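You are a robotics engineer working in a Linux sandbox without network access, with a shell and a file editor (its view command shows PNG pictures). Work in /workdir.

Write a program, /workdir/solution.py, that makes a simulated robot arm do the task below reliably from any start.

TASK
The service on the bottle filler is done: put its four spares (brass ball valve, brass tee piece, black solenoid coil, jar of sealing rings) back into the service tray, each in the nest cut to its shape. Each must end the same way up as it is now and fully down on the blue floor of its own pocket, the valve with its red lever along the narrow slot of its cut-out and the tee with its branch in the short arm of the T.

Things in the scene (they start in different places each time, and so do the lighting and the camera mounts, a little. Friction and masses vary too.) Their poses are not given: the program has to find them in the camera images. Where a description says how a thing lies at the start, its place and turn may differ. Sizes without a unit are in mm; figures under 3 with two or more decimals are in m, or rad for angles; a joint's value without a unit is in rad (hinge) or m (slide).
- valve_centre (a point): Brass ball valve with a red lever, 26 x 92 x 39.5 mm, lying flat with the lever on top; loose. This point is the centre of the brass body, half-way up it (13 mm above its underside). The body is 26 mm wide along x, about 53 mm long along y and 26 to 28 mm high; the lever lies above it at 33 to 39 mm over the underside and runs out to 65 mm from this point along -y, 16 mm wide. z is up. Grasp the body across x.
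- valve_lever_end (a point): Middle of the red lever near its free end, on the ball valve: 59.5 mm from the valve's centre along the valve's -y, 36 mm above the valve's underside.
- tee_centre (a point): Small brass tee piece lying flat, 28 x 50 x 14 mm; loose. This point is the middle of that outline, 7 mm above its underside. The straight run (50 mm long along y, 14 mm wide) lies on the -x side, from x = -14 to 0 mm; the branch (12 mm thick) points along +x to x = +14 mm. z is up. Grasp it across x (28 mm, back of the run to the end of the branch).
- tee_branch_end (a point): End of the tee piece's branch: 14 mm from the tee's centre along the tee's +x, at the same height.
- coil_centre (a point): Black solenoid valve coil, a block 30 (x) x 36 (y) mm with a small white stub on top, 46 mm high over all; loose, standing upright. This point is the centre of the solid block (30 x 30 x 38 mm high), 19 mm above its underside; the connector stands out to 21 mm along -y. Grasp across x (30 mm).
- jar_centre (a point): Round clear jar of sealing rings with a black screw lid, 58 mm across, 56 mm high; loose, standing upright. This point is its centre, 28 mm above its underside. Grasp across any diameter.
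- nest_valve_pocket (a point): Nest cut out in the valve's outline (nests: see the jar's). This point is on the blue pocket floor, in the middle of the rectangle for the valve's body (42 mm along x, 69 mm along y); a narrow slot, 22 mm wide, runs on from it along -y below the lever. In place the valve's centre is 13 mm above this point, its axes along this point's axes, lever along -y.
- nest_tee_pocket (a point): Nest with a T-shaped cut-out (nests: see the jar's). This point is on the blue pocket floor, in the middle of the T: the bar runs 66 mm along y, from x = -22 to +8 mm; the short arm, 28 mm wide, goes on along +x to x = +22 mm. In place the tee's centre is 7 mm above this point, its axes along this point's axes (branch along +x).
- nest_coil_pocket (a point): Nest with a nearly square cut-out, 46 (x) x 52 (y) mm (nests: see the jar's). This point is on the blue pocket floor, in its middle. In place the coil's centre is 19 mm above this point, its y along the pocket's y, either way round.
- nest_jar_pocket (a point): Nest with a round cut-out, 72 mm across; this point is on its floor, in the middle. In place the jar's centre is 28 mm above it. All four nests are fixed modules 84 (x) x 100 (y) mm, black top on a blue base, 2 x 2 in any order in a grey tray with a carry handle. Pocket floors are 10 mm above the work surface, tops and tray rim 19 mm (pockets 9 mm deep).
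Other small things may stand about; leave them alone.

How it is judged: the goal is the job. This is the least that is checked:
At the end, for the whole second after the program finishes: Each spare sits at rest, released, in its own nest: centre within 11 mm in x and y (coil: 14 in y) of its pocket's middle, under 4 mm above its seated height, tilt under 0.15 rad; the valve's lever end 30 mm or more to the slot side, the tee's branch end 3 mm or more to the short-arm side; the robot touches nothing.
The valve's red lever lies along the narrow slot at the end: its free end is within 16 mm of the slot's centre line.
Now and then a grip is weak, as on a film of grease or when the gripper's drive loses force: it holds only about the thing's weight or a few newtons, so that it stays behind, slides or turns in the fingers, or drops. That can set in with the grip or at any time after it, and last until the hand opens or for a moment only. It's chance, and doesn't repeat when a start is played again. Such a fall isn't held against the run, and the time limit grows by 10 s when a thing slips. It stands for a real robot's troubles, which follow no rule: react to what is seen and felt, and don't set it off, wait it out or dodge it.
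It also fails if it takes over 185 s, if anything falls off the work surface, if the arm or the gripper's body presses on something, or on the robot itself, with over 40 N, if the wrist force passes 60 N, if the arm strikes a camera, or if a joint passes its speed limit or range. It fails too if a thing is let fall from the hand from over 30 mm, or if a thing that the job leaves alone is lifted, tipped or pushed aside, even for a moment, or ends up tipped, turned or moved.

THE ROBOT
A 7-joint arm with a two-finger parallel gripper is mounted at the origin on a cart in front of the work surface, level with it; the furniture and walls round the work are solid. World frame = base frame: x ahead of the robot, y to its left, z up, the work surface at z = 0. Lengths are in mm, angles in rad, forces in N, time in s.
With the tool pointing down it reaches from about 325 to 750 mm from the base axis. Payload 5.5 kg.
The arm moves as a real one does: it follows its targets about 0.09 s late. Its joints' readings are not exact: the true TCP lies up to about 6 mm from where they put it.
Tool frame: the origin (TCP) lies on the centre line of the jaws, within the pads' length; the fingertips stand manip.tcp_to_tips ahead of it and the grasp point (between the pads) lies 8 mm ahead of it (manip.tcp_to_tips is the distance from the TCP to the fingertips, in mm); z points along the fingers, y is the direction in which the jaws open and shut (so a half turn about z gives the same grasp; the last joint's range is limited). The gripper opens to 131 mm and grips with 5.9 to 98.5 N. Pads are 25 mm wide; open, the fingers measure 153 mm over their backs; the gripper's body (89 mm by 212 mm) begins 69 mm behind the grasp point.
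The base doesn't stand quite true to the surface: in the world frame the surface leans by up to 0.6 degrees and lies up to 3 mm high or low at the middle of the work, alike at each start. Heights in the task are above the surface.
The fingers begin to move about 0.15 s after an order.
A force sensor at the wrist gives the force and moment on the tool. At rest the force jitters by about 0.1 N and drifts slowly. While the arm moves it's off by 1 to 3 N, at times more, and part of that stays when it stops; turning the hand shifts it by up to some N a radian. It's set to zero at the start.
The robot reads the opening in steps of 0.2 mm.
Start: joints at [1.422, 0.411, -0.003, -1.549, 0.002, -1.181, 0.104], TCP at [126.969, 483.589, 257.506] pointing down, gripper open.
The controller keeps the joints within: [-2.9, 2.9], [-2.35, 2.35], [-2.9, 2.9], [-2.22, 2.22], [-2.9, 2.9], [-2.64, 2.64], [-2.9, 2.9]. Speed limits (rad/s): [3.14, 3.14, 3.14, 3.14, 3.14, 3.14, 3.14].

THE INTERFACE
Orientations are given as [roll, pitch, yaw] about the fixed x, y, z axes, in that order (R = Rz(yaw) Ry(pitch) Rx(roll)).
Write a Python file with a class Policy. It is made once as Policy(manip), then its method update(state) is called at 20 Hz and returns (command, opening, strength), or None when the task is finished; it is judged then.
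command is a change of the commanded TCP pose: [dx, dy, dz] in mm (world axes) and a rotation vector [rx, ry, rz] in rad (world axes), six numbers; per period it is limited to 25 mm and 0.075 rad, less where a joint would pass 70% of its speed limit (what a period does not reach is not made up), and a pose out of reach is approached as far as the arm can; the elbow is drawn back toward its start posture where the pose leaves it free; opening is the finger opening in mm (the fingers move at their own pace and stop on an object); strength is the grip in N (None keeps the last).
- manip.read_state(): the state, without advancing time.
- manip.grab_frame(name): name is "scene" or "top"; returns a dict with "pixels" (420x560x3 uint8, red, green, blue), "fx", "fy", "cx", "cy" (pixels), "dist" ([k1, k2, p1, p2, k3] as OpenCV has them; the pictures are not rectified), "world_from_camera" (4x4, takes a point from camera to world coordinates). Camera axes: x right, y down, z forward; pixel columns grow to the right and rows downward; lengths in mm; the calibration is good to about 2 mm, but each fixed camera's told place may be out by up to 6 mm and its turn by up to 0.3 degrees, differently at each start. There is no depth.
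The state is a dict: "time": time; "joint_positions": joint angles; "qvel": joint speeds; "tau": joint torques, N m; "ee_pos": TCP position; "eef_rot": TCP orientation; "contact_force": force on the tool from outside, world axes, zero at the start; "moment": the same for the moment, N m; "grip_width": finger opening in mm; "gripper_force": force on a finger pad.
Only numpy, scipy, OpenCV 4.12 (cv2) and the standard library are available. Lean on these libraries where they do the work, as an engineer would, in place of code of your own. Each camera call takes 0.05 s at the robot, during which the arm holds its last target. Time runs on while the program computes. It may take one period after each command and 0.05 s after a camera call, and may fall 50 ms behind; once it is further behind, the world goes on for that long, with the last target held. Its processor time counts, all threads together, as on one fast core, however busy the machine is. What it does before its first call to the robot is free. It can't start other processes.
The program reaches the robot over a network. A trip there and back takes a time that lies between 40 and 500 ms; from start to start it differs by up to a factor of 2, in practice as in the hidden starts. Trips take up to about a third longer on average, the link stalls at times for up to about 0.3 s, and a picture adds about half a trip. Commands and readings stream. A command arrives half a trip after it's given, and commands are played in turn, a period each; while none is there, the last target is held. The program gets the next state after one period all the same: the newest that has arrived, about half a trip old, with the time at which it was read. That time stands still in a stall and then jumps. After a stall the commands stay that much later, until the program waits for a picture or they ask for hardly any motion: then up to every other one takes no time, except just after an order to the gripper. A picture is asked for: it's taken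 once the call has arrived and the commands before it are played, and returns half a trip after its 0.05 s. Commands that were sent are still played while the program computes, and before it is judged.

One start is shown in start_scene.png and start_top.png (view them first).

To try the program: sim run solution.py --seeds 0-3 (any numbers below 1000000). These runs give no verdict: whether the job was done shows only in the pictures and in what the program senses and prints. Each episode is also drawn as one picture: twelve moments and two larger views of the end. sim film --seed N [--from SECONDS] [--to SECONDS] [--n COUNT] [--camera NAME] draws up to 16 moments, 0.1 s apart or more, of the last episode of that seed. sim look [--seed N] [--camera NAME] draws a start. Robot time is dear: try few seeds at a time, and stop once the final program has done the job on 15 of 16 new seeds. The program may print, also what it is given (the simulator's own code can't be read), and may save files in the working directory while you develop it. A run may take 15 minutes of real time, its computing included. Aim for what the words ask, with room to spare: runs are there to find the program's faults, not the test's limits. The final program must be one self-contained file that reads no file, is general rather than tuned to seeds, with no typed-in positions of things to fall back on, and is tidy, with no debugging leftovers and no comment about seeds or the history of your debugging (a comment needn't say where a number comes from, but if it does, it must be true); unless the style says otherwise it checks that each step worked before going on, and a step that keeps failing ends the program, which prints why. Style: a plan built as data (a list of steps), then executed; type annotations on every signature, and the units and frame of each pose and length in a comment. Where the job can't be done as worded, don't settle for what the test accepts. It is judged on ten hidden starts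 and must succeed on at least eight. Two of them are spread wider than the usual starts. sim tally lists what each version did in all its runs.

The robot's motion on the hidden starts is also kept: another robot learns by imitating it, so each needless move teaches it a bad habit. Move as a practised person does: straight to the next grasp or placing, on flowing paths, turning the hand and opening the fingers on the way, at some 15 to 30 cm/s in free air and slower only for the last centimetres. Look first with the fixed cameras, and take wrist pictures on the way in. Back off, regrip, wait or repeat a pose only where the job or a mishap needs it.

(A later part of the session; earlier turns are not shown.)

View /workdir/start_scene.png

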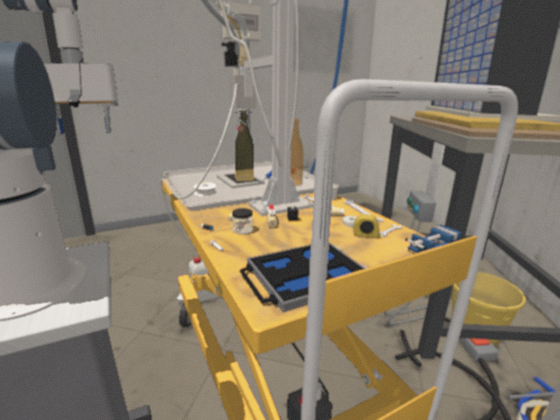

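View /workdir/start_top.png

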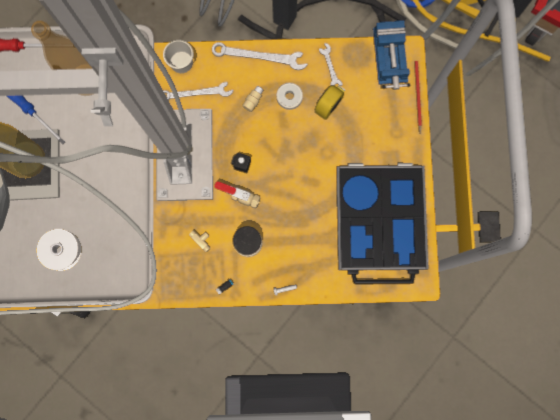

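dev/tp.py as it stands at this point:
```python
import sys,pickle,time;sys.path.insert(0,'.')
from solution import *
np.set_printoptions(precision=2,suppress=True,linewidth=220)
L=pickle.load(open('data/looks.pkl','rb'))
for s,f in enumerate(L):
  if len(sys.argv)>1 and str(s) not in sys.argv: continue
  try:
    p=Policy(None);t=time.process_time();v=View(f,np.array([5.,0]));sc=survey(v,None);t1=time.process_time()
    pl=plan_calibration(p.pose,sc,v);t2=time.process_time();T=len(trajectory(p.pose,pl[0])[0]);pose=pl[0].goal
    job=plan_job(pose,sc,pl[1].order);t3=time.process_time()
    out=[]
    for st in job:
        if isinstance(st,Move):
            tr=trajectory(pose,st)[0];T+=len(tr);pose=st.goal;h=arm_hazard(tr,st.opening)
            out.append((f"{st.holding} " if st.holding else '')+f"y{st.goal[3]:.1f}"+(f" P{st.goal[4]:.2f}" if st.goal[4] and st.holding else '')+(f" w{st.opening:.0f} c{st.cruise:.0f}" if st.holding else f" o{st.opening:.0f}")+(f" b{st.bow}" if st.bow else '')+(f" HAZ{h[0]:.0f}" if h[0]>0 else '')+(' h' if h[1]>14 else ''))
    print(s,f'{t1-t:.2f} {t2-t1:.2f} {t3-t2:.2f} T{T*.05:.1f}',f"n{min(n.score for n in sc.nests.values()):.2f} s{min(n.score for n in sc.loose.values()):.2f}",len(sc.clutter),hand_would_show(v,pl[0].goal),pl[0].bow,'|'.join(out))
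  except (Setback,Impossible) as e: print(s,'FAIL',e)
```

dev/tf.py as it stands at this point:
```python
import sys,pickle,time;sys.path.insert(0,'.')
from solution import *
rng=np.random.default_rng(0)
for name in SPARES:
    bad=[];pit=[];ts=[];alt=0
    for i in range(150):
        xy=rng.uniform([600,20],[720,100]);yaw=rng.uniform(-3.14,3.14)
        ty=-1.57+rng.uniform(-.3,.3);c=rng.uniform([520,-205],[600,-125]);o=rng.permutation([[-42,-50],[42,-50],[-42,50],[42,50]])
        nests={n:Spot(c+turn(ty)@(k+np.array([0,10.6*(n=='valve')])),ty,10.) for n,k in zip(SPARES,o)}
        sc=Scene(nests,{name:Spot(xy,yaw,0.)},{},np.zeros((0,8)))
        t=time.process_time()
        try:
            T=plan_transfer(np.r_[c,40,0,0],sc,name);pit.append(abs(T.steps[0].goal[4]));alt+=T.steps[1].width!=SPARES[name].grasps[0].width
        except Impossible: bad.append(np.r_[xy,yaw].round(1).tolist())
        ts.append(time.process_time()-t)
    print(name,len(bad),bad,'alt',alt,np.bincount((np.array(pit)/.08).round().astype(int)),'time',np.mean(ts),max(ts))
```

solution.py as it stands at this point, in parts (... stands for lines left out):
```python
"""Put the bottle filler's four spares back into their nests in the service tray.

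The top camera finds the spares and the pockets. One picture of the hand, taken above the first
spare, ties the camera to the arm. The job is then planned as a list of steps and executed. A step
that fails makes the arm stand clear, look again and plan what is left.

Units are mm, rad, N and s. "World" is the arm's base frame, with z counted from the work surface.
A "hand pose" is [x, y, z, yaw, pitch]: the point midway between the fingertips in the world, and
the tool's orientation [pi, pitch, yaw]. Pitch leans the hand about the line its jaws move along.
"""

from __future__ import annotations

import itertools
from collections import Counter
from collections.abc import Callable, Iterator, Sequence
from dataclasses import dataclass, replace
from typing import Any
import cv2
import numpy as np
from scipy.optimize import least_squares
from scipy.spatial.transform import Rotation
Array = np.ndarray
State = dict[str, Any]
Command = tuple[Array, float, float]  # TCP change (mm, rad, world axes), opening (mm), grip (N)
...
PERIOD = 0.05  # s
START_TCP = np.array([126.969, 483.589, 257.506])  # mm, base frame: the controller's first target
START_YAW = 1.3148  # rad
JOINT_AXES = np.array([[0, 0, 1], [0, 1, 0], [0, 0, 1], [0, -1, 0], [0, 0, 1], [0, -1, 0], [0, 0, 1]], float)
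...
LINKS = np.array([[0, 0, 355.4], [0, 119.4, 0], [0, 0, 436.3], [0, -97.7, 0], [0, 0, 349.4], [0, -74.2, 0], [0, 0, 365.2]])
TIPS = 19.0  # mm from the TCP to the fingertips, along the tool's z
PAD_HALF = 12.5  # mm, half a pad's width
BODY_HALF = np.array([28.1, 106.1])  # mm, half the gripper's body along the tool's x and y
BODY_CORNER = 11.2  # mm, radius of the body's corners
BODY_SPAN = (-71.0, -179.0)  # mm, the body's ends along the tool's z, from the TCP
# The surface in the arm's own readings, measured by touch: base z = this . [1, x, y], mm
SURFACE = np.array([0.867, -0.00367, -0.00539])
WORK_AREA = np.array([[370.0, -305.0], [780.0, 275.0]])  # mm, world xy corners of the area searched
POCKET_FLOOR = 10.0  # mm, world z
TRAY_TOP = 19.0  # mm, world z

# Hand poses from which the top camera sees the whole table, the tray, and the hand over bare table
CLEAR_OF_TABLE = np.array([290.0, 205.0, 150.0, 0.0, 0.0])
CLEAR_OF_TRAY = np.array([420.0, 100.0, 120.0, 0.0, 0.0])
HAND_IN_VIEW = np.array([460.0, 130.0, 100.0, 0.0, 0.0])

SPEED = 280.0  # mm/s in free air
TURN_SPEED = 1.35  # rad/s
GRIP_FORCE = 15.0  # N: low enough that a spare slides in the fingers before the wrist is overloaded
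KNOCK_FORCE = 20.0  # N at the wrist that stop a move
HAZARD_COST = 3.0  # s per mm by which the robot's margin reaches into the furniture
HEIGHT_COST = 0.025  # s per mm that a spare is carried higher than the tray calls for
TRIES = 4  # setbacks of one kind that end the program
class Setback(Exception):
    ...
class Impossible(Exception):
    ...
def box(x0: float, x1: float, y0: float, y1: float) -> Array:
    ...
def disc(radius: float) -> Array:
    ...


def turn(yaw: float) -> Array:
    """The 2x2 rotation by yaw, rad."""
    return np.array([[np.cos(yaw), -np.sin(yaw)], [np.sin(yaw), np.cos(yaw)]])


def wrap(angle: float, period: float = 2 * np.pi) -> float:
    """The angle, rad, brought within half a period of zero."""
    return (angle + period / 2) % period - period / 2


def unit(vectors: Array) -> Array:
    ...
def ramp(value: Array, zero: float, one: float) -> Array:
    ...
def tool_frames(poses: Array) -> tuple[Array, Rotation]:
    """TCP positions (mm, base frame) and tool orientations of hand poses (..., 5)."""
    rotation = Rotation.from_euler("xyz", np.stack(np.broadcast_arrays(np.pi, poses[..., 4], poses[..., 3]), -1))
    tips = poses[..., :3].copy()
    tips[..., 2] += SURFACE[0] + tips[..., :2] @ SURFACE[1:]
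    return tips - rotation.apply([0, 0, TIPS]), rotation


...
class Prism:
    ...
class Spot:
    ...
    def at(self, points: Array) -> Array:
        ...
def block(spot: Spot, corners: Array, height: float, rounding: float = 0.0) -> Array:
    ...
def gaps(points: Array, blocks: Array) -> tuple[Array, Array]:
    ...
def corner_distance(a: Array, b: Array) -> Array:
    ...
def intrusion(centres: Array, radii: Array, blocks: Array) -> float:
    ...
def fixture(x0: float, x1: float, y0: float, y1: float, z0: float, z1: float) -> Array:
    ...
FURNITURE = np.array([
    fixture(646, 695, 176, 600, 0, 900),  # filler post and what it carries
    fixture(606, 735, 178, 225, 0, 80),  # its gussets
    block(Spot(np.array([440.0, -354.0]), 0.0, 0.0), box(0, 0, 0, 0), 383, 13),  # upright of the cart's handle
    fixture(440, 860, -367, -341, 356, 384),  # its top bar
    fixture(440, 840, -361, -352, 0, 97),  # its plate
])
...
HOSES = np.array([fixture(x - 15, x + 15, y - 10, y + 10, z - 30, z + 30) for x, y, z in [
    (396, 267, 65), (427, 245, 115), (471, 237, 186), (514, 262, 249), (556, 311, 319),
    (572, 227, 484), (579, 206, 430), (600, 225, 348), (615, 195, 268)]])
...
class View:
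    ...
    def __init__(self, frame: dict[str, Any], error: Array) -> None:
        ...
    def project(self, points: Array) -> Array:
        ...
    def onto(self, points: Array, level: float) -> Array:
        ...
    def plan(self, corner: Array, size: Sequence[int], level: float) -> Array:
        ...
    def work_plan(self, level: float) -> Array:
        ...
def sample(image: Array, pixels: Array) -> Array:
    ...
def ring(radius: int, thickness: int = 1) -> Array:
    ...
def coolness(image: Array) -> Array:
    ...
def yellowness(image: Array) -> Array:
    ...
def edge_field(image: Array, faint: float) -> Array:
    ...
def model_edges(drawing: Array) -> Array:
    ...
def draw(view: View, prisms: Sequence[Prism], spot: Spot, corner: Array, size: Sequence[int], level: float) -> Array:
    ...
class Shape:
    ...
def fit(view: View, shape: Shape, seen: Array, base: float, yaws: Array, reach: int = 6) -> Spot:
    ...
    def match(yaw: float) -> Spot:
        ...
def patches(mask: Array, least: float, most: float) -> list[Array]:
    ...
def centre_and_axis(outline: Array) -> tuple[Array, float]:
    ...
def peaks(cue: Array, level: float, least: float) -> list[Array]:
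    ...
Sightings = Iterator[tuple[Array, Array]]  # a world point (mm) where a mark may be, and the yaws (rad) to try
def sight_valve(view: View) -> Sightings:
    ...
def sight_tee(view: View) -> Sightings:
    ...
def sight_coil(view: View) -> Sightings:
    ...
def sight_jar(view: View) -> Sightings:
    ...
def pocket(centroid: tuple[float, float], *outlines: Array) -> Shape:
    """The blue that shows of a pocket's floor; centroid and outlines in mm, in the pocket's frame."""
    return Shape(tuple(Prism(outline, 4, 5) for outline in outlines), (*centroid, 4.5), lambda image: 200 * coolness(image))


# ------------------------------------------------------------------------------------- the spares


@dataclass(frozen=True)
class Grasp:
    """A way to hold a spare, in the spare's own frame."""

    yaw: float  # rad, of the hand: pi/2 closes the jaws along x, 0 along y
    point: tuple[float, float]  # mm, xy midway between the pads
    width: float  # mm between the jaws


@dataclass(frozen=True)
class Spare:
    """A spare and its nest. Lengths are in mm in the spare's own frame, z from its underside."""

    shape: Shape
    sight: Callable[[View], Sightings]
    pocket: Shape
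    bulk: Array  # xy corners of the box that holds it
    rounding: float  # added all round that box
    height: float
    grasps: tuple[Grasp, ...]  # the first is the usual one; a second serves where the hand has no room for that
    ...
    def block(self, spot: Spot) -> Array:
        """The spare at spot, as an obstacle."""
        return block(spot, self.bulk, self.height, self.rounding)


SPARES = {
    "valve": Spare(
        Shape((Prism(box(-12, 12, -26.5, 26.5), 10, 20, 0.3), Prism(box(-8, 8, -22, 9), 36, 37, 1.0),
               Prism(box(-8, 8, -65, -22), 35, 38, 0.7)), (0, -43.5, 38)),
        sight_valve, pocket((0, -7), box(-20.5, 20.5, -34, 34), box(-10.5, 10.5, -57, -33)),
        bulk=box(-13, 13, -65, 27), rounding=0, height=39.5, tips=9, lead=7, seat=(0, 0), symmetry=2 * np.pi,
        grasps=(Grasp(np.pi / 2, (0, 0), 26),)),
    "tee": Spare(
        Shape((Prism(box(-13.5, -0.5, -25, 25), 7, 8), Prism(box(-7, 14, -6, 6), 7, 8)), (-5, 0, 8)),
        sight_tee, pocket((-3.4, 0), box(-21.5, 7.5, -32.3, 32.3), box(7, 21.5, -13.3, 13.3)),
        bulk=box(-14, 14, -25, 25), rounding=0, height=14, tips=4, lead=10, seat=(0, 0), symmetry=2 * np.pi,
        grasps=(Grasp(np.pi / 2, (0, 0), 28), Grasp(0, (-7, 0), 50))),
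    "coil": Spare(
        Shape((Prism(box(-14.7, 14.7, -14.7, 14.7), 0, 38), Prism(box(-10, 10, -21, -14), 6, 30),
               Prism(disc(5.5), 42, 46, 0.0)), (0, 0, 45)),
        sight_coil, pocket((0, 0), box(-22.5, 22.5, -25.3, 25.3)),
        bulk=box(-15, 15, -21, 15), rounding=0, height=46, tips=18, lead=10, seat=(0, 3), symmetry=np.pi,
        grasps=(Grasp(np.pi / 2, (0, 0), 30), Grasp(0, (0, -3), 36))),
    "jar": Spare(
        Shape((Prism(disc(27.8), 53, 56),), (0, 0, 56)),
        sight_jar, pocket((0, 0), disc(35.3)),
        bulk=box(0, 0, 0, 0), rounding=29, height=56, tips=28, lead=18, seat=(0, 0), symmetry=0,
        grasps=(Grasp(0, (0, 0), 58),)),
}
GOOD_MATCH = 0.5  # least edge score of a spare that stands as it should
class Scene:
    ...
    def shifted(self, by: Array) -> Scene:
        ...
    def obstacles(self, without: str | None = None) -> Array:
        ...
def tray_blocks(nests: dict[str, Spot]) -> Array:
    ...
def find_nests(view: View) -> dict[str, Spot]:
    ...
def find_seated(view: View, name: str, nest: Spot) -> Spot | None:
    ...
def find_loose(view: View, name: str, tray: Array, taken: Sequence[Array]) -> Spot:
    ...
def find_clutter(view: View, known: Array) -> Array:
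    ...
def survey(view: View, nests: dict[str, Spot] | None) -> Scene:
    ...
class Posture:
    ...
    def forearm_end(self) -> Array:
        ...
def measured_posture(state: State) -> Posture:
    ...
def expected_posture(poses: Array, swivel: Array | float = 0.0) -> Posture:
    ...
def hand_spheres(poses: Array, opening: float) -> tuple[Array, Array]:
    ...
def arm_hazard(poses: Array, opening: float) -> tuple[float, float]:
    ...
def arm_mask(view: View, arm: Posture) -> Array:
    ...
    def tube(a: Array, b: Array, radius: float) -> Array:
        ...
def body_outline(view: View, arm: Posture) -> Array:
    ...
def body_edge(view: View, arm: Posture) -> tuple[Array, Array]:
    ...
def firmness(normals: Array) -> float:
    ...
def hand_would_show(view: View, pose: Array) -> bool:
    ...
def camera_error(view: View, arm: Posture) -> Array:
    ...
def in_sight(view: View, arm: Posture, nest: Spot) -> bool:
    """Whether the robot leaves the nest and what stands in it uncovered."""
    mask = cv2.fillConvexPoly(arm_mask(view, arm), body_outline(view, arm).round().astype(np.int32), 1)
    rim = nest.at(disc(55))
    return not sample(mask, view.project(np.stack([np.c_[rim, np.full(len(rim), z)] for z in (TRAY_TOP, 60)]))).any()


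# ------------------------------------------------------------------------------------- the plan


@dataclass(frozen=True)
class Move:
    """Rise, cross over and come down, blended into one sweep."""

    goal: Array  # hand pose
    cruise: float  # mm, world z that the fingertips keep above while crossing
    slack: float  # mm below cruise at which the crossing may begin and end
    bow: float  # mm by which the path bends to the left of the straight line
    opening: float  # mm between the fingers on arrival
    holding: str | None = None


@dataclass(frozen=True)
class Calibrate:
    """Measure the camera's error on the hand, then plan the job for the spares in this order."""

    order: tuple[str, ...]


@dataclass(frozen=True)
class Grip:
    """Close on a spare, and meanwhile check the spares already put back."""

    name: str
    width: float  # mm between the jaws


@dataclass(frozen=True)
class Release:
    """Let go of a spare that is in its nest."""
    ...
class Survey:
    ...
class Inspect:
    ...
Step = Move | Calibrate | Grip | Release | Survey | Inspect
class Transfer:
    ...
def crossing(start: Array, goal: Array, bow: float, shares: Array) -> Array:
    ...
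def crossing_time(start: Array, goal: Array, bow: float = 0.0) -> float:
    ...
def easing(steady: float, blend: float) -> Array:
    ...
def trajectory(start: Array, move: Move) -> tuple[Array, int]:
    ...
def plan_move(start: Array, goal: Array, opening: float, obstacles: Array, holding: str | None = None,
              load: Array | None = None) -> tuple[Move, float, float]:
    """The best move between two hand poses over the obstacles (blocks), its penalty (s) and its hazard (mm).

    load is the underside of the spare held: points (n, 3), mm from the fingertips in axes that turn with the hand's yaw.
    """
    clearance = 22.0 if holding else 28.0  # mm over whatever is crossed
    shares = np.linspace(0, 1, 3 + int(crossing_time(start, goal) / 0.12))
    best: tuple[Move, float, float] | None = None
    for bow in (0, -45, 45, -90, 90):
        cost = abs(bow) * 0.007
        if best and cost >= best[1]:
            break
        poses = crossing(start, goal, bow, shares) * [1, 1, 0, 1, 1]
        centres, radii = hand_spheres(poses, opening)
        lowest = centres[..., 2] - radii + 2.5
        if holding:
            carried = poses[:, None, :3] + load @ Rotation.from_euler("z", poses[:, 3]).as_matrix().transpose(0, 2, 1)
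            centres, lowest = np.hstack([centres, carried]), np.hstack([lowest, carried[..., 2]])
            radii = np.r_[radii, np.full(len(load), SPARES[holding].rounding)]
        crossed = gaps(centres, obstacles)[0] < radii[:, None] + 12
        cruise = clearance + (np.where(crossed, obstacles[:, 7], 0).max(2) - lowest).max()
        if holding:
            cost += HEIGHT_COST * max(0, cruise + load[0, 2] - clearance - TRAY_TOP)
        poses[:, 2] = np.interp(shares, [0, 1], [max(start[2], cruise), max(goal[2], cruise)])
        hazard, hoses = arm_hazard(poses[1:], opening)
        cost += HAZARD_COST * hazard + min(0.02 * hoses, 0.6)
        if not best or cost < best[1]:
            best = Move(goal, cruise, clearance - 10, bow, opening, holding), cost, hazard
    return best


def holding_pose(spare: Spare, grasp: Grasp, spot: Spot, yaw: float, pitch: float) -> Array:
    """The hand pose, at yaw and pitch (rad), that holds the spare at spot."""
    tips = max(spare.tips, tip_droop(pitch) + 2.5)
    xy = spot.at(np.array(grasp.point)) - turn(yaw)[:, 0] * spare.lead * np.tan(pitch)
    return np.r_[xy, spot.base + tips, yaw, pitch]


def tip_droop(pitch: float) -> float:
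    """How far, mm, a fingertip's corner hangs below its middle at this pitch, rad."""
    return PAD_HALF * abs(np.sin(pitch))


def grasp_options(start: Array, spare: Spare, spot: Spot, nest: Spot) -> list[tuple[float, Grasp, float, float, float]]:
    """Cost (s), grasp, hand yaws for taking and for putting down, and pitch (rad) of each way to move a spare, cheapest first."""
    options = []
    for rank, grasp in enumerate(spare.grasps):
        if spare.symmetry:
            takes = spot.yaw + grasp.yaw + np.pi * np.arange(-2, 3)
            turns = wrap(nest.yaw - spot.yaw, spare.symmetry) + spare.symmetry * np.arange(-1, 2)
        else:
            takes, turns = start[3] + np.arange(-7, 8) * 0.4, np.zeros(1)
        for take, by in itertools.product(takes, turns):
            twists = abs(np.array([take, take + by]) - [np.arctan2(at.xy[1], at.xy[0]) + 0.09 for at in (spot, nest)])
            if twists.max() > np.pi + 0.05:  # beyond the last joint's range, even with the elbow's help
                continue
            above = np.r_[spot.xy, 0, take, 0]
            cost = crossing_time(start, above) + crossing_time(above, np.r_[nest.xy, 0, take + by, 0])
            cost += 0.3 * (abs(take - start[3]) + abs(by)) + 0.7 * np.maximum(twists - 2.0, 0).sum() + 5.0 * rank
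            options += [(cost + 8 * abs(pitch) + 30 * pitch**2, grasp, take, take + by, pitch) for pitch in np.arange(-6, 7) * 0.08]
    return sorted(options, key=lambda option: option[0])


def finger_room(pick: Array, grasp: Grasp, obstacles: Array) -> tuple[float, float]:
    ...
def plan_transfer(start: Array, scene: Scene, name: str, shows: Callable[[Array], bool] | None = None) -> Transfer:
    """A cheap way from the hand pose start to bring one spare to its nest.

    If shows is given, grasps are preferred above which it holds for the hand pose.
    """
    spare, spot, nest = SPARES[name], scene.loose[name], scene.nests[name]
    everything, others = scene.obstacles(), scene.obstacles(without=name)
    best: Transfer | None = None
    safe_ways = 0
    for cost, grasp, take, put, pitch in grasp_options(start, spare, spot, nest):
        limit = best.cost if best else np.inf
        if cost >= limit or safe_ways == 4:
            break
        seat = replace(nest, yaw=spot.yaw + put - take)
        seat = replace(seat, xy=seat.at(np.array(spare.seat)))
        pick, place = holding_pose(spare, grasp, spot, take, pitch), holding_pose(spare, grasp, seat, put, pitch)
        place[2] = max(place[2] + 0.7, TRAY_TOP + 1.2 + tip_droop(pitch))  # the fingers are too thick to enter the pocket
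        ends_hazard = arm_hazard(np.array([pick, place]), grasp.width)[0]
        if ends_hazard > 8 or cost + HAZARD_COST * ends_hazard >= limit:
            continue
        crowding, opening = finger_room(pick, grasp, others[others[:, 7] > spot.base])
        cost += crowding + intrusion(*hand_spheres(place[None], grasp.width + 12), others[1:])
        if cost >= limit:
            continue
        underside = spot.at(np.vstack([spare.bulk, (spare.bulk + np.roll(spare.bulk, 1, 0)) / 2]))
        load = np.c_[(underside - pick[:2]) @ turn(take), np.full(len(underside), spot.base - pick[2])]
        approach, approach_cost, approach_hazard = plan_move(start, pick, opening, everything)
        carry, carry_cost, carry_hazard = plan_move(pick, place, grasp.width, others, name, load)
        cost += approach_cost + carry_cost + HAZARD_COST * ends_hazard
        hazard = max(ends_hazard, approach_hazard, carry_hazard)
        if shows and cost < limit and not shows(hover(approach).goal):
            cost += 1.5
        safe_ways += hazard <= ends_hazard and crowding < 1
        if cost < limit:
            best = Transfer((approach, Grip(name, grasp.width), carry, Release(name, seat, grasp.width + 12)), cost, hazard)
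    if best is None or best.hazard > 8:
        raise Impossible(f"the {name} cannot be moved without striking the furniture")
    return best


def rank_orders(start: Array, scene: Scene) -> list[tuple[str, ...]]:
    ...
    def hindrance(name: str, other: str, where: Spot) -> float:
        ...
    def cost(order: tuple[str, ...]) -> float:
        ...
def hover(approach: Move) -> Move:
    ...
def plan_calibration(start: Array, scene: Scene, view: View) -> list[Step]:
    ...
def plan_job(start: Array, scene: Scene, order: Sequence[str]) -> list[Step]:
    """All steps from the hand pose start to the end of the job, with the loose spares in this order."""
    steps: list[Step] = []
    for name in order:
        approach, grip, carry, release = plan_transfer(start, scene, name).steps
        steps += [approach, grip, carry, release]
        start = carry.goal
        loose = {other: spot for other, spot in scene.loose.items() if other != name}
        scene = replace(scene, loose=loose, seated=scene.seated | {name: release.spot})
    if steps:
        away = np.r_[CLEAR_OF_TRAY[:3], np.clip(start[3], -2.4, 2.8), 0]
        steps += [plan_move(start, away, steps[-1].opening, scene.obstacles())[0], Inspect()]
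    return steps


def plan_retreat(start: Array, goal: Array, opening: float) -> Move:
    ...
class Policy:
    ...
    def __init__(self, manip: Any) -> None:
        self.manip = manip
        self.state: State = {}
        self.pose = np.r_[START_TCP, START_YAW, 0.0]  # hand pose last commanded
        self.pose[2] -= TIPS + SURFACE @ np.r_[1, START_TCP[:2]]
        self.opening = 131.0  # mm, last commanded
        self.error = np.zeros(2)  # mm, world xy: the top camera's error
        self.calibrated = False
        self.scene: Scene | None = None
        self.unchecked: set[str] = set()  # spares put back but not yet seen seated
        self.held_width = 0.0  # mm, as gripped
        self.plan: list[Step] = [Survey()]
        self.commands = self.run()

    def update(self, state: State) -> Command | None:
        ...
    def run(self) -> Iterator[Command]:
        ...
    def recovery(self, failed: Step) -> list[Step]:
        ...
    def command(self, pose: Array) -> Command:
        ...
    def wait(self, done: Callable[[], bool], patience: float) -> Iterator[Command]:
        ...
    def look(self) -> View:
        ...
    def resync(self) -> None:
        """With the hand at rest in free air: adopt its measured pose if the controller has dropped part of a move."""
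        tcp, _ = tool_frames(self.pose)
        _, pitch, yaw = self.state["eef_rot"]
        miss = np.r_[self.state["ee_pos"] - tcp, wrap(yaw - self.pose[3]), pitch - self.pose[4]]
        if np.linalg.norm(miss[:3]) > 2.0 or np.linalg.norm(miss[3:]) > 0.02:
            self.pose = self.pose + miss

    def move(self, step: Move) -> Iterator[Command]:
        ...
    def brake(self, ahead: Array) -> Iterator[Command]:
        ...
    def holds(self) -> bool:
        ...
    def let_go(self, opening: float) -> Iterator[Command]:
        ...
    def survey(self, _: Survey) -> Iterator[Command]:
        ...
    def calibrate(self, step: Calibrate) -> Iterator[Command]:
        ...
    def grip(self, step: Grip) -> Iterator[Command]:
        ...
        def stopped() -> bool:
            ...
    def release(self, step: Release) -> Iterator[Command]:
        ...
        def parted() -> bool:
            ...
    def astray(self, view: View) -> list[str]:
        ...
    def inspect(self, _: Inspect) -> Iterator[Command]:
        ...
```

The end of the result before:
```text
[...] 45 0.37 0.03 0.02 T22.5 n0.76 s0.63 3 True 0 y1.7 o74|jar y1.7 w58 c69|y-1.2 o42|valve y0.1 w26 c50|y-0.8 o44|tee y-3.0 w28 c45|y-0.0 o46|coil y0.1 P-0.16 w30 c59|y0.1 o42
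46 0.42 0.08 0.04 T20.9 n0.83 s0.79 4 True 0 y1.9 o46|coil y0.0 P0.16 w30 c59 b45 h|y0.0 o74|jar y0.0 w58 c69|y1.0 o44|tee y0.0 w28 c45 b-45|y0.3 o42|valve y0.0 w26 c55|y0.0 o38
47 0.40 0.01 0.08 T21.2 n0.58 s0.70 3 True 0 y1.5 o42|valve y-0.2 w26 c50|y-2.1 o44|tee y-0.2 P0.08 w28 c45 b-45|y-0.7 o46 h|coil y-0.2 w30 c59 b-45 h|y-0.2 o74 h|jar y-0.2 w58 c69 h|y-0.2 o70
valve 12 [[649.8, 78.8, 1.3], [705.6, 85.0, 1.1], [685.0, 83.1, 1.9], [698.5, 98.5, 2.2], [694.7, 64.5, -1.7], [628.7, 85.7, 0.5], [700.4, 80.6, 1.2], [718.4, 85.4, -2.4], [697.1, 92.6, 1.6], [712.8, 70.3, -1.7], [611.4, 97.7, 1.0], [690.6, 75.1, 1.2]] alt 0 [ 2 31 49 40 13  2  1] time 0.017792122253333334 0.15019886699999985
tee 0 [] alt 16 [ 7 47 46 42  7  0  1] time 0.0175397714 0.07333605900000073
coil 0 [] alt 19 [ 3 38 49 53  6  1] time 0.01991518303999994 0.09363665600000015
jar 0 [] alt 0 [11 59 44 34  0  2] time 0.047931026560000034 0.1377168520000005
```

```bash
cd /workdir; python3 - <<'E'
s=open('solution.py').read()
def rep(a,b,n=1):
    global s
    assert s.count(a)==n,(a,s.count(a)); s=s.replace(a,b)
def between(a,b,new):
    global s
    i=s.index(a);j=s.index(b,i);s=s[:i]+new+s[j:]
between('A "hand pose" is','"""\n\nfrom','''A "hand pose" is [x, y, z, yaw, pitch, roll]: the point midway between the fingertips in the world,
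and the tool's orientation [pi + roll, pitch, yaw]. Pitch leans the hand about the line its jaws move
along, roll across it; both are 0 unless the arm needs them to keep off the furniture.
''')
rep("150.0, 0.0, 0.0])","150.0, 0.0, 0.0, 0.0])");rep("120.0, 0.0, 0.0])","120.0, 0.0, 0.0, 0.0])");rep("100.0, 0.0, 0.0])","100.0, 0.0, 0.0, 0.0])")
rep("(..., 5)","(..., 6)",2);rep("(n, 5)","(n, 6)")
rep('np.stack(np.broadcast_arrays(np.pi, poses[..., 4], poses[..., 3]), -1))','poses[..., :2:-1] + [np.pi, 0, 0])')
rep("    width: float  # mm between the jaws\n\n\n@dataclass(frozen=True)\nclass Spare","    width: float  # mm between the jaws\n    roll: float = 0.0  # rad, of the hand\n    price: float = 0.0  # s, what the planner charges for it\n\n\n@dataclass(frozen=True)\nclass Spare")
rep("a second serves where","the others serve where")
rep("grasps=(Grasp(np.pi / 2, (0, 0), 26),))","grasps=tuple(Grasp(np.pi / 2, (0, 0), 26, roll, 30 * abs(roll)) for roll in (0, -0.08, 0.08, -0.15, 0.15)))")
rep("(-7, 0), 50)","(-7, 0), 50, price=5)");rep("(0, -3), 36)","(0, -3), 36, price=5)")
rep("* [1, 1, 0, 1, 1]","* [1, 1, 0, 1, 1, 1]")
rep("tip_droop(pitch) + 2.5","tip_droop(grasp, pitch) + 2.5")
rep("    xy = spot.at(np.array(grasp.point)) - turn(yaw)[:, 0] * spare.lead * np.tan(pitch)\n    return np.r_[xy, spot.base + tips, yaw, pitch]",
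"    xy = spot.at(np.array(grasp.point)) - spare.lead * turn(yaw) @ np.tan([pitch, -grasp.roll])\n    return np.r_[xy, spot.base + tips, yaw, pitch, grasp.roll]")
between("def tip_droop","def grasp_options",'''def tip_droop(grasp: Grasp, pitch: float) -> float:
    """How far, mm, the open fingers' lowest corner hangs below their middle at this pitch, rad."""
    return PAD_HALF * abs(np.sin(pitch)) + (grasp.width / 2 + 19) * abs(np.sin(grasp.roll))


''')
rep("for rank, grasp in enumerate(spare.grasps)","for grasp in spare.grasps");rep("5.0 * rank","grasp.price")
rep("np.r_[spot.xy, 0, take, 0]","np.r_[spot.xy, 0, take, 0, 0]");rep("take + by, 0])","take + by, 0, 0])")
rep("tip_droop(pitch))","tip_droop(grasp, pitch))")
rep("np.clip(start[3], -2.4, 2.8), 0]","np.clip(start[3], -2.4, 2.8), 0, 0]")
rep("START_YAW, 0.0]","START_YAW, 0.0, 0.0]")
rep('''        _, pitch, yaw = self.state["eef_rot"]
        miss = np.r_[self.state["ee_pos"] - tcp, wrap(yaw - self.pose[3]), pitch - self.pose[4]]''','''        roll, pitch, yaw = self.state["eef_rot"]
        miss = np.r_[self.state["ee_pos"] - tcp, wrap(np.array([yaw, pitch, roll - np.pi]) - self.pose[3:])]''')
rep('''def wrap(angle: float, period: float = 2 * np.pi) -> float:''','''def wrap(angle: Array | float, period: float = 2 * np.pi) -> Array | float:''')
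open('solution.py','w').write(s)
E
sed -i 's/np.r_\[c,40,0,0\]/np.r_[c,40,0,0,0]/; s/alt+=T.steps\[1\].width!=SPARES\[name\].grasps\[0\].width/alt+=T.steps[1].width!=SPARES[name].grasps[0].width or T.steps[0].goal[5]!=0/' dev/tf.py; python3 dev/tf.py;  sed -i 's/+(f" w{st/+(f" R{st.goal[5]:.2f}" if st.goal[5] and st.holding else "")+(f" w{st/' dev/tp.py; python3 dev/tp.py | grep -E "HAZ|FAIL| R"
cat > dev/tail.py <<'E'

# ---- development logging
import pickle as _pk, time as _tm
_Base = Policy
class _Spy:
    def __init__(s, m, fr): s.m=m; s.fr=fr
    def grab_frame(s, n):
        f=s.m.grab_frame(n); s.fr.append((f, s.m.read_state())); return f
    def read_state(s): return s.m.read_state()
class Policy(_Base):
    def __init__(s, manip):
        s.fr=[]; s.log=[]; s.ev=[]
        super().__init__(_Spy(manip, s.fr))
    def grip(s, step):
        yield from super().grip(step)
        tcp,_=tool_frames(s.pose)
        print(f"{s.state['time']:.1f} grip {step.name} w={s.held_width:.1f} f={s.state['gripper_force']:.1f} pose={s.pose.round(2)} miss={(s.state['ee_pos']-tcp).round(1)} F={s.state['contact_force'].round(1)} q7={s.state['joint_positions'][6]:.2f} unchecked={s.unchecked}")
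    def release(s, step):
        k=len(s.log); w=s.held_width
        yield from super().release(step)
        tcp,_=tool_frames(s.pose); F=max((l[0]['contact_force'] for l in s.log[k:]),key=np.linalg.norm)
        s.ev.append(step)
        print(f"{s.state['time']:.1f} release {step.name} miss={(s.state['ee_pos']-tcp).round(1)} Fmax={F.round(1)} q7={s.state['joint_positions'][6]:.2f}")
    def calibrate(s, step):
        yield from super().calibrate(step)
        print(f"{s.state['time']:.1f} camera error {s.error.round(1)}")
    def update(s, state):
        c=super().update(state)
        s.log.append((state, s.pose.copy(), s.opening))
        if c is None:
            fn=f'/workdir/data/r_{int(_tm.time()*100)%10**9}.pkl'
            nests={n:(k.xy,k.yaw) for n,k in s.scene.nests.items()} if s.scene else None
            _pk.dump(dict(fr=s.fr,log=s.log,error=s.error,nests=nests,want={e.name:(e.spot.xy,e.spot.yaw) for e in s.ev}),open(fn,'wb')); print(fn)
            v=View(s.fr[-1][0],s.error)
            for e in s.ev[-4:]:
                p=find_seated(v,e.name,s.scene.nests[e.name])
                print('   ',e.name,p and (((p.xy-e.spot.xy)@turn(e.spot.yaw if e.name!='jar' else 0)).round(1),round(wrap(p.yaw-e.spot.yaw),2),round(p.score,2)))
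        return c
E
cat > dev/go.sh <<'E'
cat /workdir/solution.py /workdir/dev/tail.py > /workdir/dev/logged.py; cd /workdir; sim run dev/logged.py --seeds $1
E
bash dev/go.sh 4
```

```text
valve 1 [[697.1, 92.6, 1.6]] alt 34 [12 40 58 31  6  2] time 0.024482207979999972 0.13340170100000015
tee 0 [] alt 16 [ 7 47 46 42  7  0  1] time 0.01744547007333334 0.071782668
coil 0 [] alt 19 [ 3 38 49 53  6  1] time 0.019842343559999993 0.084494823
jar 0 [] alt 0 [11 59 44 34  0  2] time 0.04878388421333327 0.14744005699999896
1 0.48 0.06 0.10 T22.2 n0.77 s0.68 3 True 0 y0.5 o74 h|jar y0.5 w58 c69 b-45|y0.9 o46 h|coil y0.2 w30 c59 b45 h|y-2.2 o44 HAZ0|tee y0.2 w28 c45 b45 HAZ0|y-0.8 o42|valve y-3.0 w26 c55|y-2.4 o38
4 0.44 0.01 0.07 T20.4 n0.67 s0.66 4 True 0 y1.3 o74|jar y1.3 w58 c69|y1.7 o46|coil y-0.2 P-0.08 w30 c59|y-1.8 o42 h|valve y-0.2 w26 c50 b45 HAZ1 h|y0.3 o44|tee y-0.2 w28 c45|y-0.2 o40
14 0.51 0.31 0.05 T22.9 n0.77 s0.68 3 True -90 y2.4 o42|valve y0.1 P-0.08 R-0.08 w26 c50 b45|y-2.2 o44|tee y0.1 w28 c45 b45|y0.1 o74|jar y0.1 w58 c69|y-0.9 o46|coil y0.1 w30 c59|y0.1 o42
20 0.48 0.10 0.10 T21.1 n0.91 s0.71 3 True 0 y1.3 o74|jar y1.3 w58 c69 b-90|y0.6 o46|coil y-0.0 w30 c59 b-90|y0.3 o44|tee y0.0 w28 c45|y-0.6 o42 HAZ2 h|valve y-3.1 P-0.08 R0.08 w26 c50 HAZ2 h|y-2.4 o38
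38 0.47 0.08 0.08 T22.6 n0.73 s0.67 4 True 0 y1.7 o74 h|jar y1.7 w58 c90 h|y2.7 o44 HAZ0|tee y0.0 w28 c45|y0.2 o42|valve y-3.1 w26 c50|y-1.4 o46|coil y0.0 w30 c59|y0.0 o42
seed 4: ran (28.64 s, 0.75 s of it while the program computed)
  peaks (forces smoothed over 0.04 s; joint_speed as a share of its limit): {'wrist_N': 26.94, 'joint_speed': 0.51}
  printed:
    3.8 camera error [-3.7  3.6]
    5.4 grip jar w=56.4 f=15.0 pose=[462.71  41.81  28.     1.31   0.     0.  ] miss=[ 0.1 -0.1 -0.4] F=[0.1 0.3 1.7] q7=-1.20 unchecked=set()
    8.0 release jar miss=[0.4 0.3 0.2] Fmax=[ 0.8  0.1 -1.2] q7=-1.62
    10.9 grip coil w=29.9 f=14.9 pose=[ 6.4629e+02  2.0510e+01  1.8000e+01  1.7000e+00 -8.0000e-02  0.0000e+00] miss=[ 0.8 -0.4  0.6] F=[0.9 0.3 3. ] q7=-1.56 unchecked=set()
    13.9 release coil miss=[-0.4 -0.2 -2.1] Fmax=[-2.4  8.  27.5] q7=-0.19
    16.9 grip valve w=25.8 f=15.0 pose=[530.65  99.54   9.    -1.78   0.     0.  ] miss=[-0.9 -0.4 -1.7] F=[2.2 1.7 2.2] q7=1.80 unchecked=set()
    19.9 release valve miss=[ 0.5 -0.2  0.7] Fmax=[ 0.3  1.8 -2.7] q7=0.03
    22.5 grip tee w=28.0 f=14.9 pose=[ 6.7158e+02 -3.6380e+01  4.0000e+00  3.1000e-01  0.0000e+00  0.0000e+00] miss=[-1.1 -0.3 -0.2] F=[-0.1  1.  -0.2] q7=-0.12 unchecked=set()
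    24.5 release tee miss=[-0.2 -0.5  0.3] Fmax=[ 0.9  2.2 -0.6] q7=0.08
    27.0 s: all four spares are seen seated in their nests
    /workdir/data/r_922403915.pkl
        jar (array([-0.3,  1.7]), np.float64(-1.74), 0.69)
        coil (array([-2.1, -1.7]), np.float64(-0.04), 0.86)
        valve (array([-2.8,  0.9]), np.float64(-0.04), 0.99)
        tee (array([2.3, 2. ]), np.float64(-0.08), 1.02)
seed 4 drawn, picture: /workdir/pics/film_8_4.png
1 run
```

View /workdir/pics/film_8_4.png

```bash
cd /workdir; cat > dev/tl.py <<'E'
import sys,pickle;sys.path.insert(0,'.')
from solution import *
np.set_printoptions(precision=1,suppress=True,linewidth=220)
D=pickle.load(open(sys.argv[1],'rb'));a,b=map(float,sys.argv[2:4])
for st,p,o in D['log']:
    if a<=st['time']<=b: print(f"{st['time']:.2f}",tool_frames(p)[0],f"{p[3]:.2f}",round(o),'|',st['ee_pos'],f"{st['eef_rot'][2]:.2f}",f"w{st['grip_width']:.1f} f{st['gripper_force']:.1f}",st['contact_force'],f"{st['joint_positions'][2]:.2f}")
E
python3 dev/tl.py data/r_922403915.pkl 12.3 17.2
```

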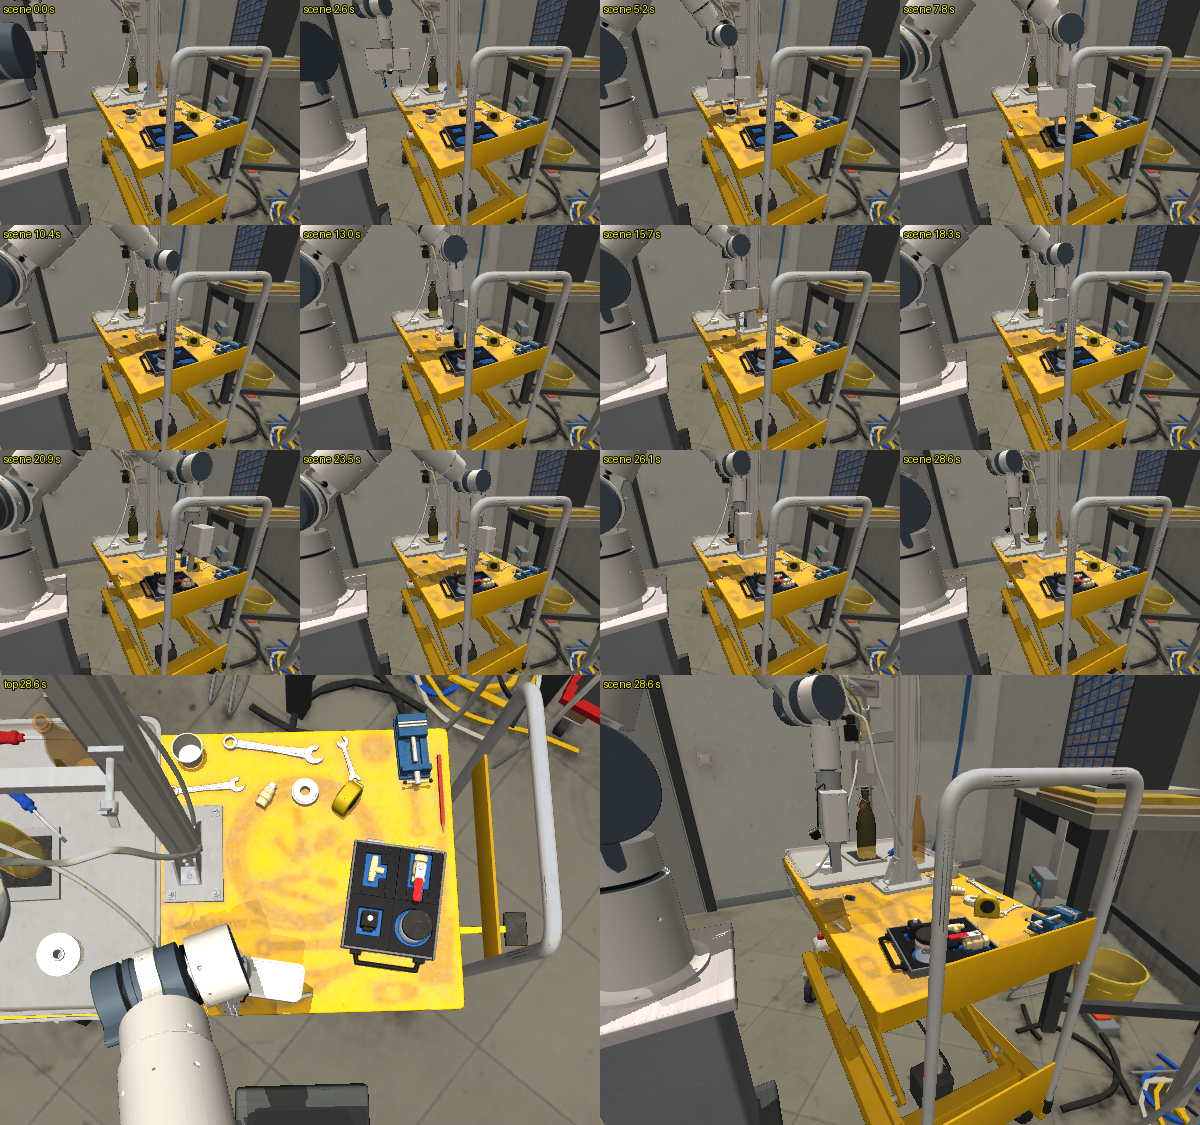

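```text
12.31 [563.7 -88.9  77.2] 0.40 0 | [600.7 -41.9  78.4] 0.97 w29.9 f14.9 [-1.3  0.  -1.7] -0.01
12.36 [559.6 -94.4  77.3] 0.33 0 | [597.1 -46.9  78.5] 0.90 w29.9 f14.9 [ 1.1  0.1 -1.1] -0.03
12.41 [555.4 -99.9  77.3] 0.26 0 | [593.1 -51.8  78.5] 0.84 w29.9 f14.9 [ 0.2  0.2 -2. ] -0.05
12.43 [ 551.2 -105.3   77.3] 0.20 0 | [591.1 -54.4  78.5] 0.81 w29.9 f14.9 [-0.4  0.1 -1.8] -0.06
12.51 [ 547.  -110.8   77.4] 0.13 0 | [584.7 -62.7  78.5] 0.71 w29.9 f14.9 [ 0.3 -0.1 -1.5] -0.08
12.56 [ 542.9 -116.2   77.2] 0.06 0 | [580.5 -68.3  78.6] 0.64 w29.9 f14.9 [-0.2  0.5 -2. ] -0.10
12.60 [ 539.  -121.3   76.8] 0.00 0 | [577.1 -72.8  78.7] 0.58 w29.9 f14.9 [ 0.   1.5 -1.7] -0.12
12.66 [ 535.6 -125.9   75.9] -0.05 0 | [572.2 -79.1  78.8] 0.51 w29.9 f14.9 [ 0.4  1.3 -1.5] -0.14
12.71 [ 532.7 -129.6   74.4] -0.10 0 | [568.1 -84.5  78.8] 0.44 w29.9 f14.9 [ 0.2  1.2 -2. ] -0.15
12.75 [ 530.7 -132.3   72.2] -0.13 0 | [564.7 -89.   78.8] 0.38 w29.9 f14.9 [-1.1  1.3 -1.2] -0.17
12.80 [ 529.3 -134.1   69.3] -0.15 0 | [560.5 -94.5  78.9] 0.32 w29.9 f14.9 [ 0.4  0.9 -2.3] -0.18
12.86 [ 528.6 -135.    66. ] -0.16 0 | [ 555.7 -100.8   79. ] 0.24 w29.9 f14.9 [ 0.   1.9 -1.9] -0.20
12.91 [ 528.3 -135.4   62.4] -0.17 0 | [ 551.8 -106.2   79.5] 0.17 w29.9 f14.9 [ 0.1  0.7 -1.5] -0.22
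12.94 [ 528.3 -135.5   58.9] -0.17 0 | [ 549.3 -109.8   79.8] 0.13 w29.9 f14.9 [-0.3  0.5 -2.3] -0.23
12.98 [ 528.3 -135.5   55.5] -0.17 0 | [ 546.2 -114.3   80.3] 0.07 w29.9 f14.9 [ 0.8  1.2 -0.9] -0.24
13.05 [ 528.3 -135.5   52.7] -0.17 0 | [ 541.9 -121.1   81.1] -0.01 w29.9 f14.9 [-0.3  1.5 -0.6] -0.26
13.10 [ 528.3 -135.5   50.5] -0.17 0 | [ 539.4 -125.6   81.3] -0.06 w29.9 f14.9 [ 0.1  1.5 -0.9] -0.27
13.14 [ 528.3 -135.5   48.9] -0.17 0 | [ 537.6 -128.8   80.5] -0.09 w29.9 f14.9 [ 0.4  0.7 -1.2] -0.27
13.21 [ 528.3 -135.5   48. ] -0.17 0 | [ 535.2 -131.2   77.4] -0.13 w29.9 f14.9 [ 0.4  1.1 -1.5] -0.28
13.25 [ 528.3 -135.5   47.5] -0.17 0 | [ 534.5 -131.4   74.8] -0.14 w29.9 f14.9 [ 0.6  3.  -1.6] -0.28
13.31 [ 528.3 -135.5   47.3] -0.17 0 | [ 533.3 -133.6   71. ] -0.16 w29.9 f14.9 [ 0.2  2.5 -0.5] -0.28
13.36 [ 528.3 -135.5   47.3] -0.17 0 | [ 532.  -135.9   67. ] -0.17 w29.9 f14.9 [-0.6  0.4 -0.9] -0.27
13.40 [ 528.3 -135.5   47.3] -0.17 42 | [ 530.9 -135.9   62.7] -0.17 w29.9 f14.9 [-0.4  1.  -1.8] -0.27
13.45 [ 528.3 -135.5   47.3] -0.17 42 | [ 530.  -134.9   57.8] -0.17 w29.9 f14.9 [ 0.7  1.8 -1.7] -0.26
13.50 [ 528.3 -135.5   47.3] -0.17 42 | [ 529.5 -134.5   53.9] -0.17 w29.9 f14.9 [-0.   1.7 -2.4] -0.25
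13.55 [ 528.3 -135.5   47.3] -0.17 42 | [ 529.  -134.7   51.1] -0.17 w29.9 f14.9 [ 0.5  1.3 -2.2] -0.25
13.61 [ 528.3 -135.5   47.3] -0.17 42 | [ 528.7 -135.1   49.2] -0.17 w29.9 f14.9 [ 0.5  1.7 -2.2] -0.24
13.65 [ 528.3 -135.5   47.3] -0.17 42 | [ 528.6 -135.3   48.4] -0.17 w29.9 f14.9 [ 0.4  1.7 -1.8] -0.24
13.71 [ 528.3 -135.5   47.3] -0.17 42 | [ 528.5 -135.6   47.5] -0.17 w29.9 f14.9 [0.1 4.  9.1] -0.24
13.76 [ 528.3 -135.5   47.3] -0.17 42 | [ 528.6 -135.7   47.4] -0.17 w29.9 f15.0 [-0.7  4.8 12.8] -0.23
13.81 [ 528.3 -135.5   47.3] -0.17 42 | [ 528.8 -135.5   47.1] -0.17 w29.9 f15.0 [-2.4  8.  27.5] -0.23
13.86 [ 528.3 -135.5   47.3] -0.17 42 | [ 528.9 -135.6   47. ] -0.17 w30.2 f0.0 [-0.5  2.8  3.1] -0.23
13.90 [ 528.3 -135.5   47.6] -0.17 42 | [ 527.9 -135.6   45.2] -0.17 w34.9 f0.0 [ 1.5  1.7 -0.8] -0.22
13.96 [ 528.3 -135.5   49.1] -0.17 42 | [ 526.1 -135.5   43.9] -0.17 w39.9 f0.0 [-0.7  1.5 -0.7] -0.22
14.01 [ 528.3 -135.5   52.6] -0.17 42 | [ 526.6 -135.5   44.3] -0.17 w41.2 f0.0 [0.8 1.7 0.4] -0.21
14.04 [ 528.3 -135.5   58.5] -0.17 42 | [ 526.8 -135.5   44.5] -0.17 w41.7 f0.0 [0.7 2.1 0. ] -0.21
14.10 [ 528.3 -135.5   66.3] -0.17 42 | [ 527.3 -135.7   45.4] -0.17 w41.9 f0.0 [ 0.5  1.6 -0.1] -0.21
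14.16 [ 528.3 -135.5   75.2] -0.17 42 | [ 527.7 -135.7   46.1] -0.17 w41.9 f0.0 [ 0.9  1.5 -0. ] -0.21
14.19 [ 528.3 -135.3   84.2] -0.17 42 | [ 527.9 -135.7   46.4] -0.17 w41.9 f0.0 [ 0.7  1.6 -0. ] -0.20
14.25 [ 528.3 -134.7   92. ] -0.18 42 | [ 528.  -135.6   46.7] -0.17 w42.1 f0.0 [ 0.7  1.5 -0.3] -0.20
14.30 [ 528.3 -133.    97.8] -0.19 42 | [ 528.  -135.6   47. ] -0.17 w42.1 f0.0 [ 0.5  1.5 -0.6] -0.20
14.36 [ 528.3 -129.8  101.3] -0.21 42 | [ 528.1 -135.6   47.8] -0.17 w42.1 f0.0 [-0.1  1.5 -0.9] -0.19
14.41 [ 528.4 -124.9  102.8] -0.24 42 | [ 528.6 -135.8   49.9] -0.17 w42.1 f0.0 [ 1.4  1.1 -1.3] -0.19
14.45 [ 528.5 -118.2  103.1] -0.29 42 | [ 528.1 -135.7   53.3] -0.17 w42.1 f0.0 [ 1.3  0.4 -0.7] -0.19
14.50 [ 528.6 -110.   103. ] -0.34 42 | [ 526.5 -135.4   59.1] -0.17 w42.1 f0.0 [ 0.1  0.7 -0.1] -0.19
14.56 [ 528.7 -100.8  103. ] -0.41 42 | [ 524.9 -135.2   68.3] -0.17 w42.1 f0.0 [ 0.   1.  -0.4] -0.19
14.60 [528.8 -91.1 103. ] -0.47 42 | [ 525.  -135.3   75.9] -0.17 w42.1 f0.0 [-0.5  0.8 -0.1] -0.19
14.64 [529.  -81.2 102.9] -0.54 42 | [ 525.9 -135.3   83.6] -0.18 w42.1 f0.0 [0.4 1.4 0.2] -0.19
14.68 [529.1 -71.4 102.9] -0.61 42 | [ 526.7 -135.    90.6] -0.18 w42.1 f0.0 [0.1 0.8 0.5] -0.19
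14.74 [529.2 -61.6 102.8] -0.67 42 | [ 527.8 -132.6   97.8] -0.20 w42.1 f0.0 [0.2 0.2 0.7] -0.19
14.79 [529.4 -51.8 102.8] -0.74 42 | [ 528.1 -129.2  101.5] -0.22 w42.1 f0.0 [0.6 0.6 0.6] -0.20
14.85 [529.5 -41.9 102.7] -0.81 42 | [ 527.8 -124.4  103.4] -0.26 w42.1 f0.0 [ 0.8 -0.6 -0.3] -0.21
14.90 [529.6 -32.2 102.7] -0.87 42 | [ 527.7 -118.   105.1] -0.31 w42.1 f0.0 [ 0.4  0.6 -1.7] -0.22
14.95 [529.7 -22.4 102.6] -0.94 42 | [ 529.  -109.5  106.9] -0.37 w42.1 f0.0 [0.5 0.8 1.3] -0.24
15.01 [529.8 -12.6 102.6] -1.01 42 | [529.4 -97.8 106.8] -0.44 w42.1 f0.0 [ 1.   0.8 -0.2] -0.25
15.05 [530.   -2.8 102.5] -1.08 42 | [529.3 -89.  106.5] -0.49 w42.1 f0.0 [ 0.6  1.3 -0.5] -0.27
15.10 [530.1   7.  102.5] -1.14 42 | [529.5 -78.6 106.3] -0.55 w42.1 f0.0 [ 0.7  2.3 -0.5] -0.28
15.16 [530.2  16.7 102.4] -1.21 42 | [529.6 -66.8 105.9] -0.63 w42.1 f0.0 [ 1.1  1.7 -1.7] -0.30
15.20 [530.2  26.5 102.4] -1.28 42 | [529.6 -58.5 105.8] -0.69 w42.1 f0.0 [ 1.4  1.1 -0.4] -0.31
15.24 [530.3  36.2 102.3] -1.34 42 | [529.7 -50.2 105.7] -0.74 w42.1 f0.0 [1.4 0.6 0.1] -0.32
15.30 [530.4  46.  102.2] -1.41 42 | [529.8 -38.8 105.6] -0.82 w42.1 f0.0 [ 2.   2.4 -0.2] -0.33
15.36 [530.5  55.7 102.2] -1.48 42 | [529.9 -27.3 105.4] -0.90 w42.1 f0.0 [ 1.9  0.6 -0.5] -0.34
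15.41 [530.5  65.3 102.1] -1.54 42 | [530.  -17.6 105.3] -0.97 w42.1 f0.0 [ 1.7  0.9 -0. ] -0.35
15.46 [530.6  74.4 102. ] -1.61 42 | [530.1  -7.8 105.2] -1.03 w42.1 f0.0 [0.4 2.  0.6] -0.36
15.50 [530.6  82.5 101.4] -1.66 42 | [530.1   0.3 105.1] -1.09 w42.1 f0.0 [1.1 2.  0. ] -0.37
15.56 [530.6  89.1 100.1] -1.71 42 | [530.2  11.7 105. ] -1.17 w42.1 f0.0 [ 1.   0.9 -0.4] -0.38
15.61 [530.6  93.9  97.6] -1.74 42 | [530.3  21.4 104.9] -1.24 w42.1 f0.0 [ 1.6  1.8 -0.2] -0.38
15.65 [530.6  97.1  93.7] -1.76 42 | [530.3  29.5 104.9] -1.29 w42.1 f0.0 [ 1.6  1.8 -0.3] -0.39
15.69 [530.7  98.7  88.2] -1.77 42 | [530.4  37.6 104.8] -1.35 w42.1 f0.0 [0.5 1.4 0.7] -0.40
15.76 [530.7  99.4  81.2] -1.78 42 | [530.4  50.5 104.7] -1.44 w42.1 f0.0 [ 2.   1.2 -0.4] -0.40
15.80 [530.7  99.5  73. ] -1.78 42 | [530.5  58.6 104.6] -1.49 w42.1 f0.0 [ 1.3  1.9 -0.4] -0.41
15.86 [530.7  99.5  64.2] -1.78 42 | [530.5  69.6 104.4] -1.57 w42.1 f0.0 [ 2.3  0.6 -0. ] -0.41
15.90 [530.7  99.5  55.3] -1.78 42 | [530.6  77.1 104.2] -1.61 w42.1 f0.0 [1.7 0.9 0.5] -0.42
15.96 [530.7  99.5  47.2] -1.78 42 | [530.8  86.3 103.3] -1.67 w42.1 f0.0 [ 2.2  2.  -0.5] -0.42
16.01 [530.7  99.5  40.2] -1.78 42 | [530.5  92.3 101.7] -1.71 w42.1 f0.0 [ 2.3  2.  -0.2] -0.42
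16.05 [530.7  99.5  34.7] -1.78 42 | [529.7  94.8  99.8] -1.74 w42.1 f0.0 [-0.3  2.4 -0.6] -0.42
16.11 [530.7  99.5  30.7] -1.78 42 | [532.2  96.1  96.6] -1.76 w42.1 f0.0 [2.  1.  0.6] -0.42
16.15 [530.7  99.5  28.3] -1.78 42 | [534.2  97.5  92.8] -1.77 w42.1 f0.0 [ 2.9 -0.2  2.4] -0.41
16.20 [530.7  99.5  27. ] -1.78 42 | [534.2 100.7  85.3] -1.78 w42.1 f0.0 [1.5 2.1 1. ] -0.40
16.26 [530.7  99.5  26.5] -1.78 42 | [532.8 102.9  74.2] -1.78 w42.1 f0.0 [ 1.9  2.  -0.4] -0.38
16.31 [530.7  99.5  26.4] -1.78 42 | [532.4 102.4  65. ] -1.78 w42.1 f0.0 [ 1.9  0.8 -0.6] -0.37
16.36 [530.7  99.5  26.4] -1.78 0 | [532.2 101.9  56.3] -1.78 w42.1 f0.0 [ 1.7  1.3 -0.8] -0.36
16.41 [530.7  99.5  26.4] -1.78 0 | [532.  101.7  48.3] -1.78 w42.1 f0.0 [ 1.6  1.6 -0.8] -0.35
16.94 [530.7  99.5  26.8] -1.78 0 | [529.7  99.2  24.7] -1.78 w25.8 f15.0 [2.2 1.7 2.2] -0.30
16.98 [530.7  99.5  28.4] -1.78 0 | [529.7  99.2  24.7] -1.78 w25.8 f15.0 [ 1.9  1.  -0.6] -0.30
17.04 [530.7  99.5  32.3] -1.78 0 | [529.8  99.3  25. ] -1.78 w25.8 f15.0 [ 1.7  1.4 -1.9] -0.30
17.07 [530.7  99.5  38.7] -1.78 0 | [530.   99.4  25.2] -1.78 w25.8 f15.0 [ 1.9  1.2 -1.7] -0.30
17.14 [530.7  99.5  46.9] -1.78 0 | [530.2  99.4  25.6] -1.78 w25.8 f15.0 [ 1.7  1.3 -1.8] -0.30
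17.18 [530.8  99.4  55.1] -1.78 0 | [530.3  99.5  25.8] -1.78 w25.8 f15.0 [ 1.6  1.5 -1.9] -0.30
```

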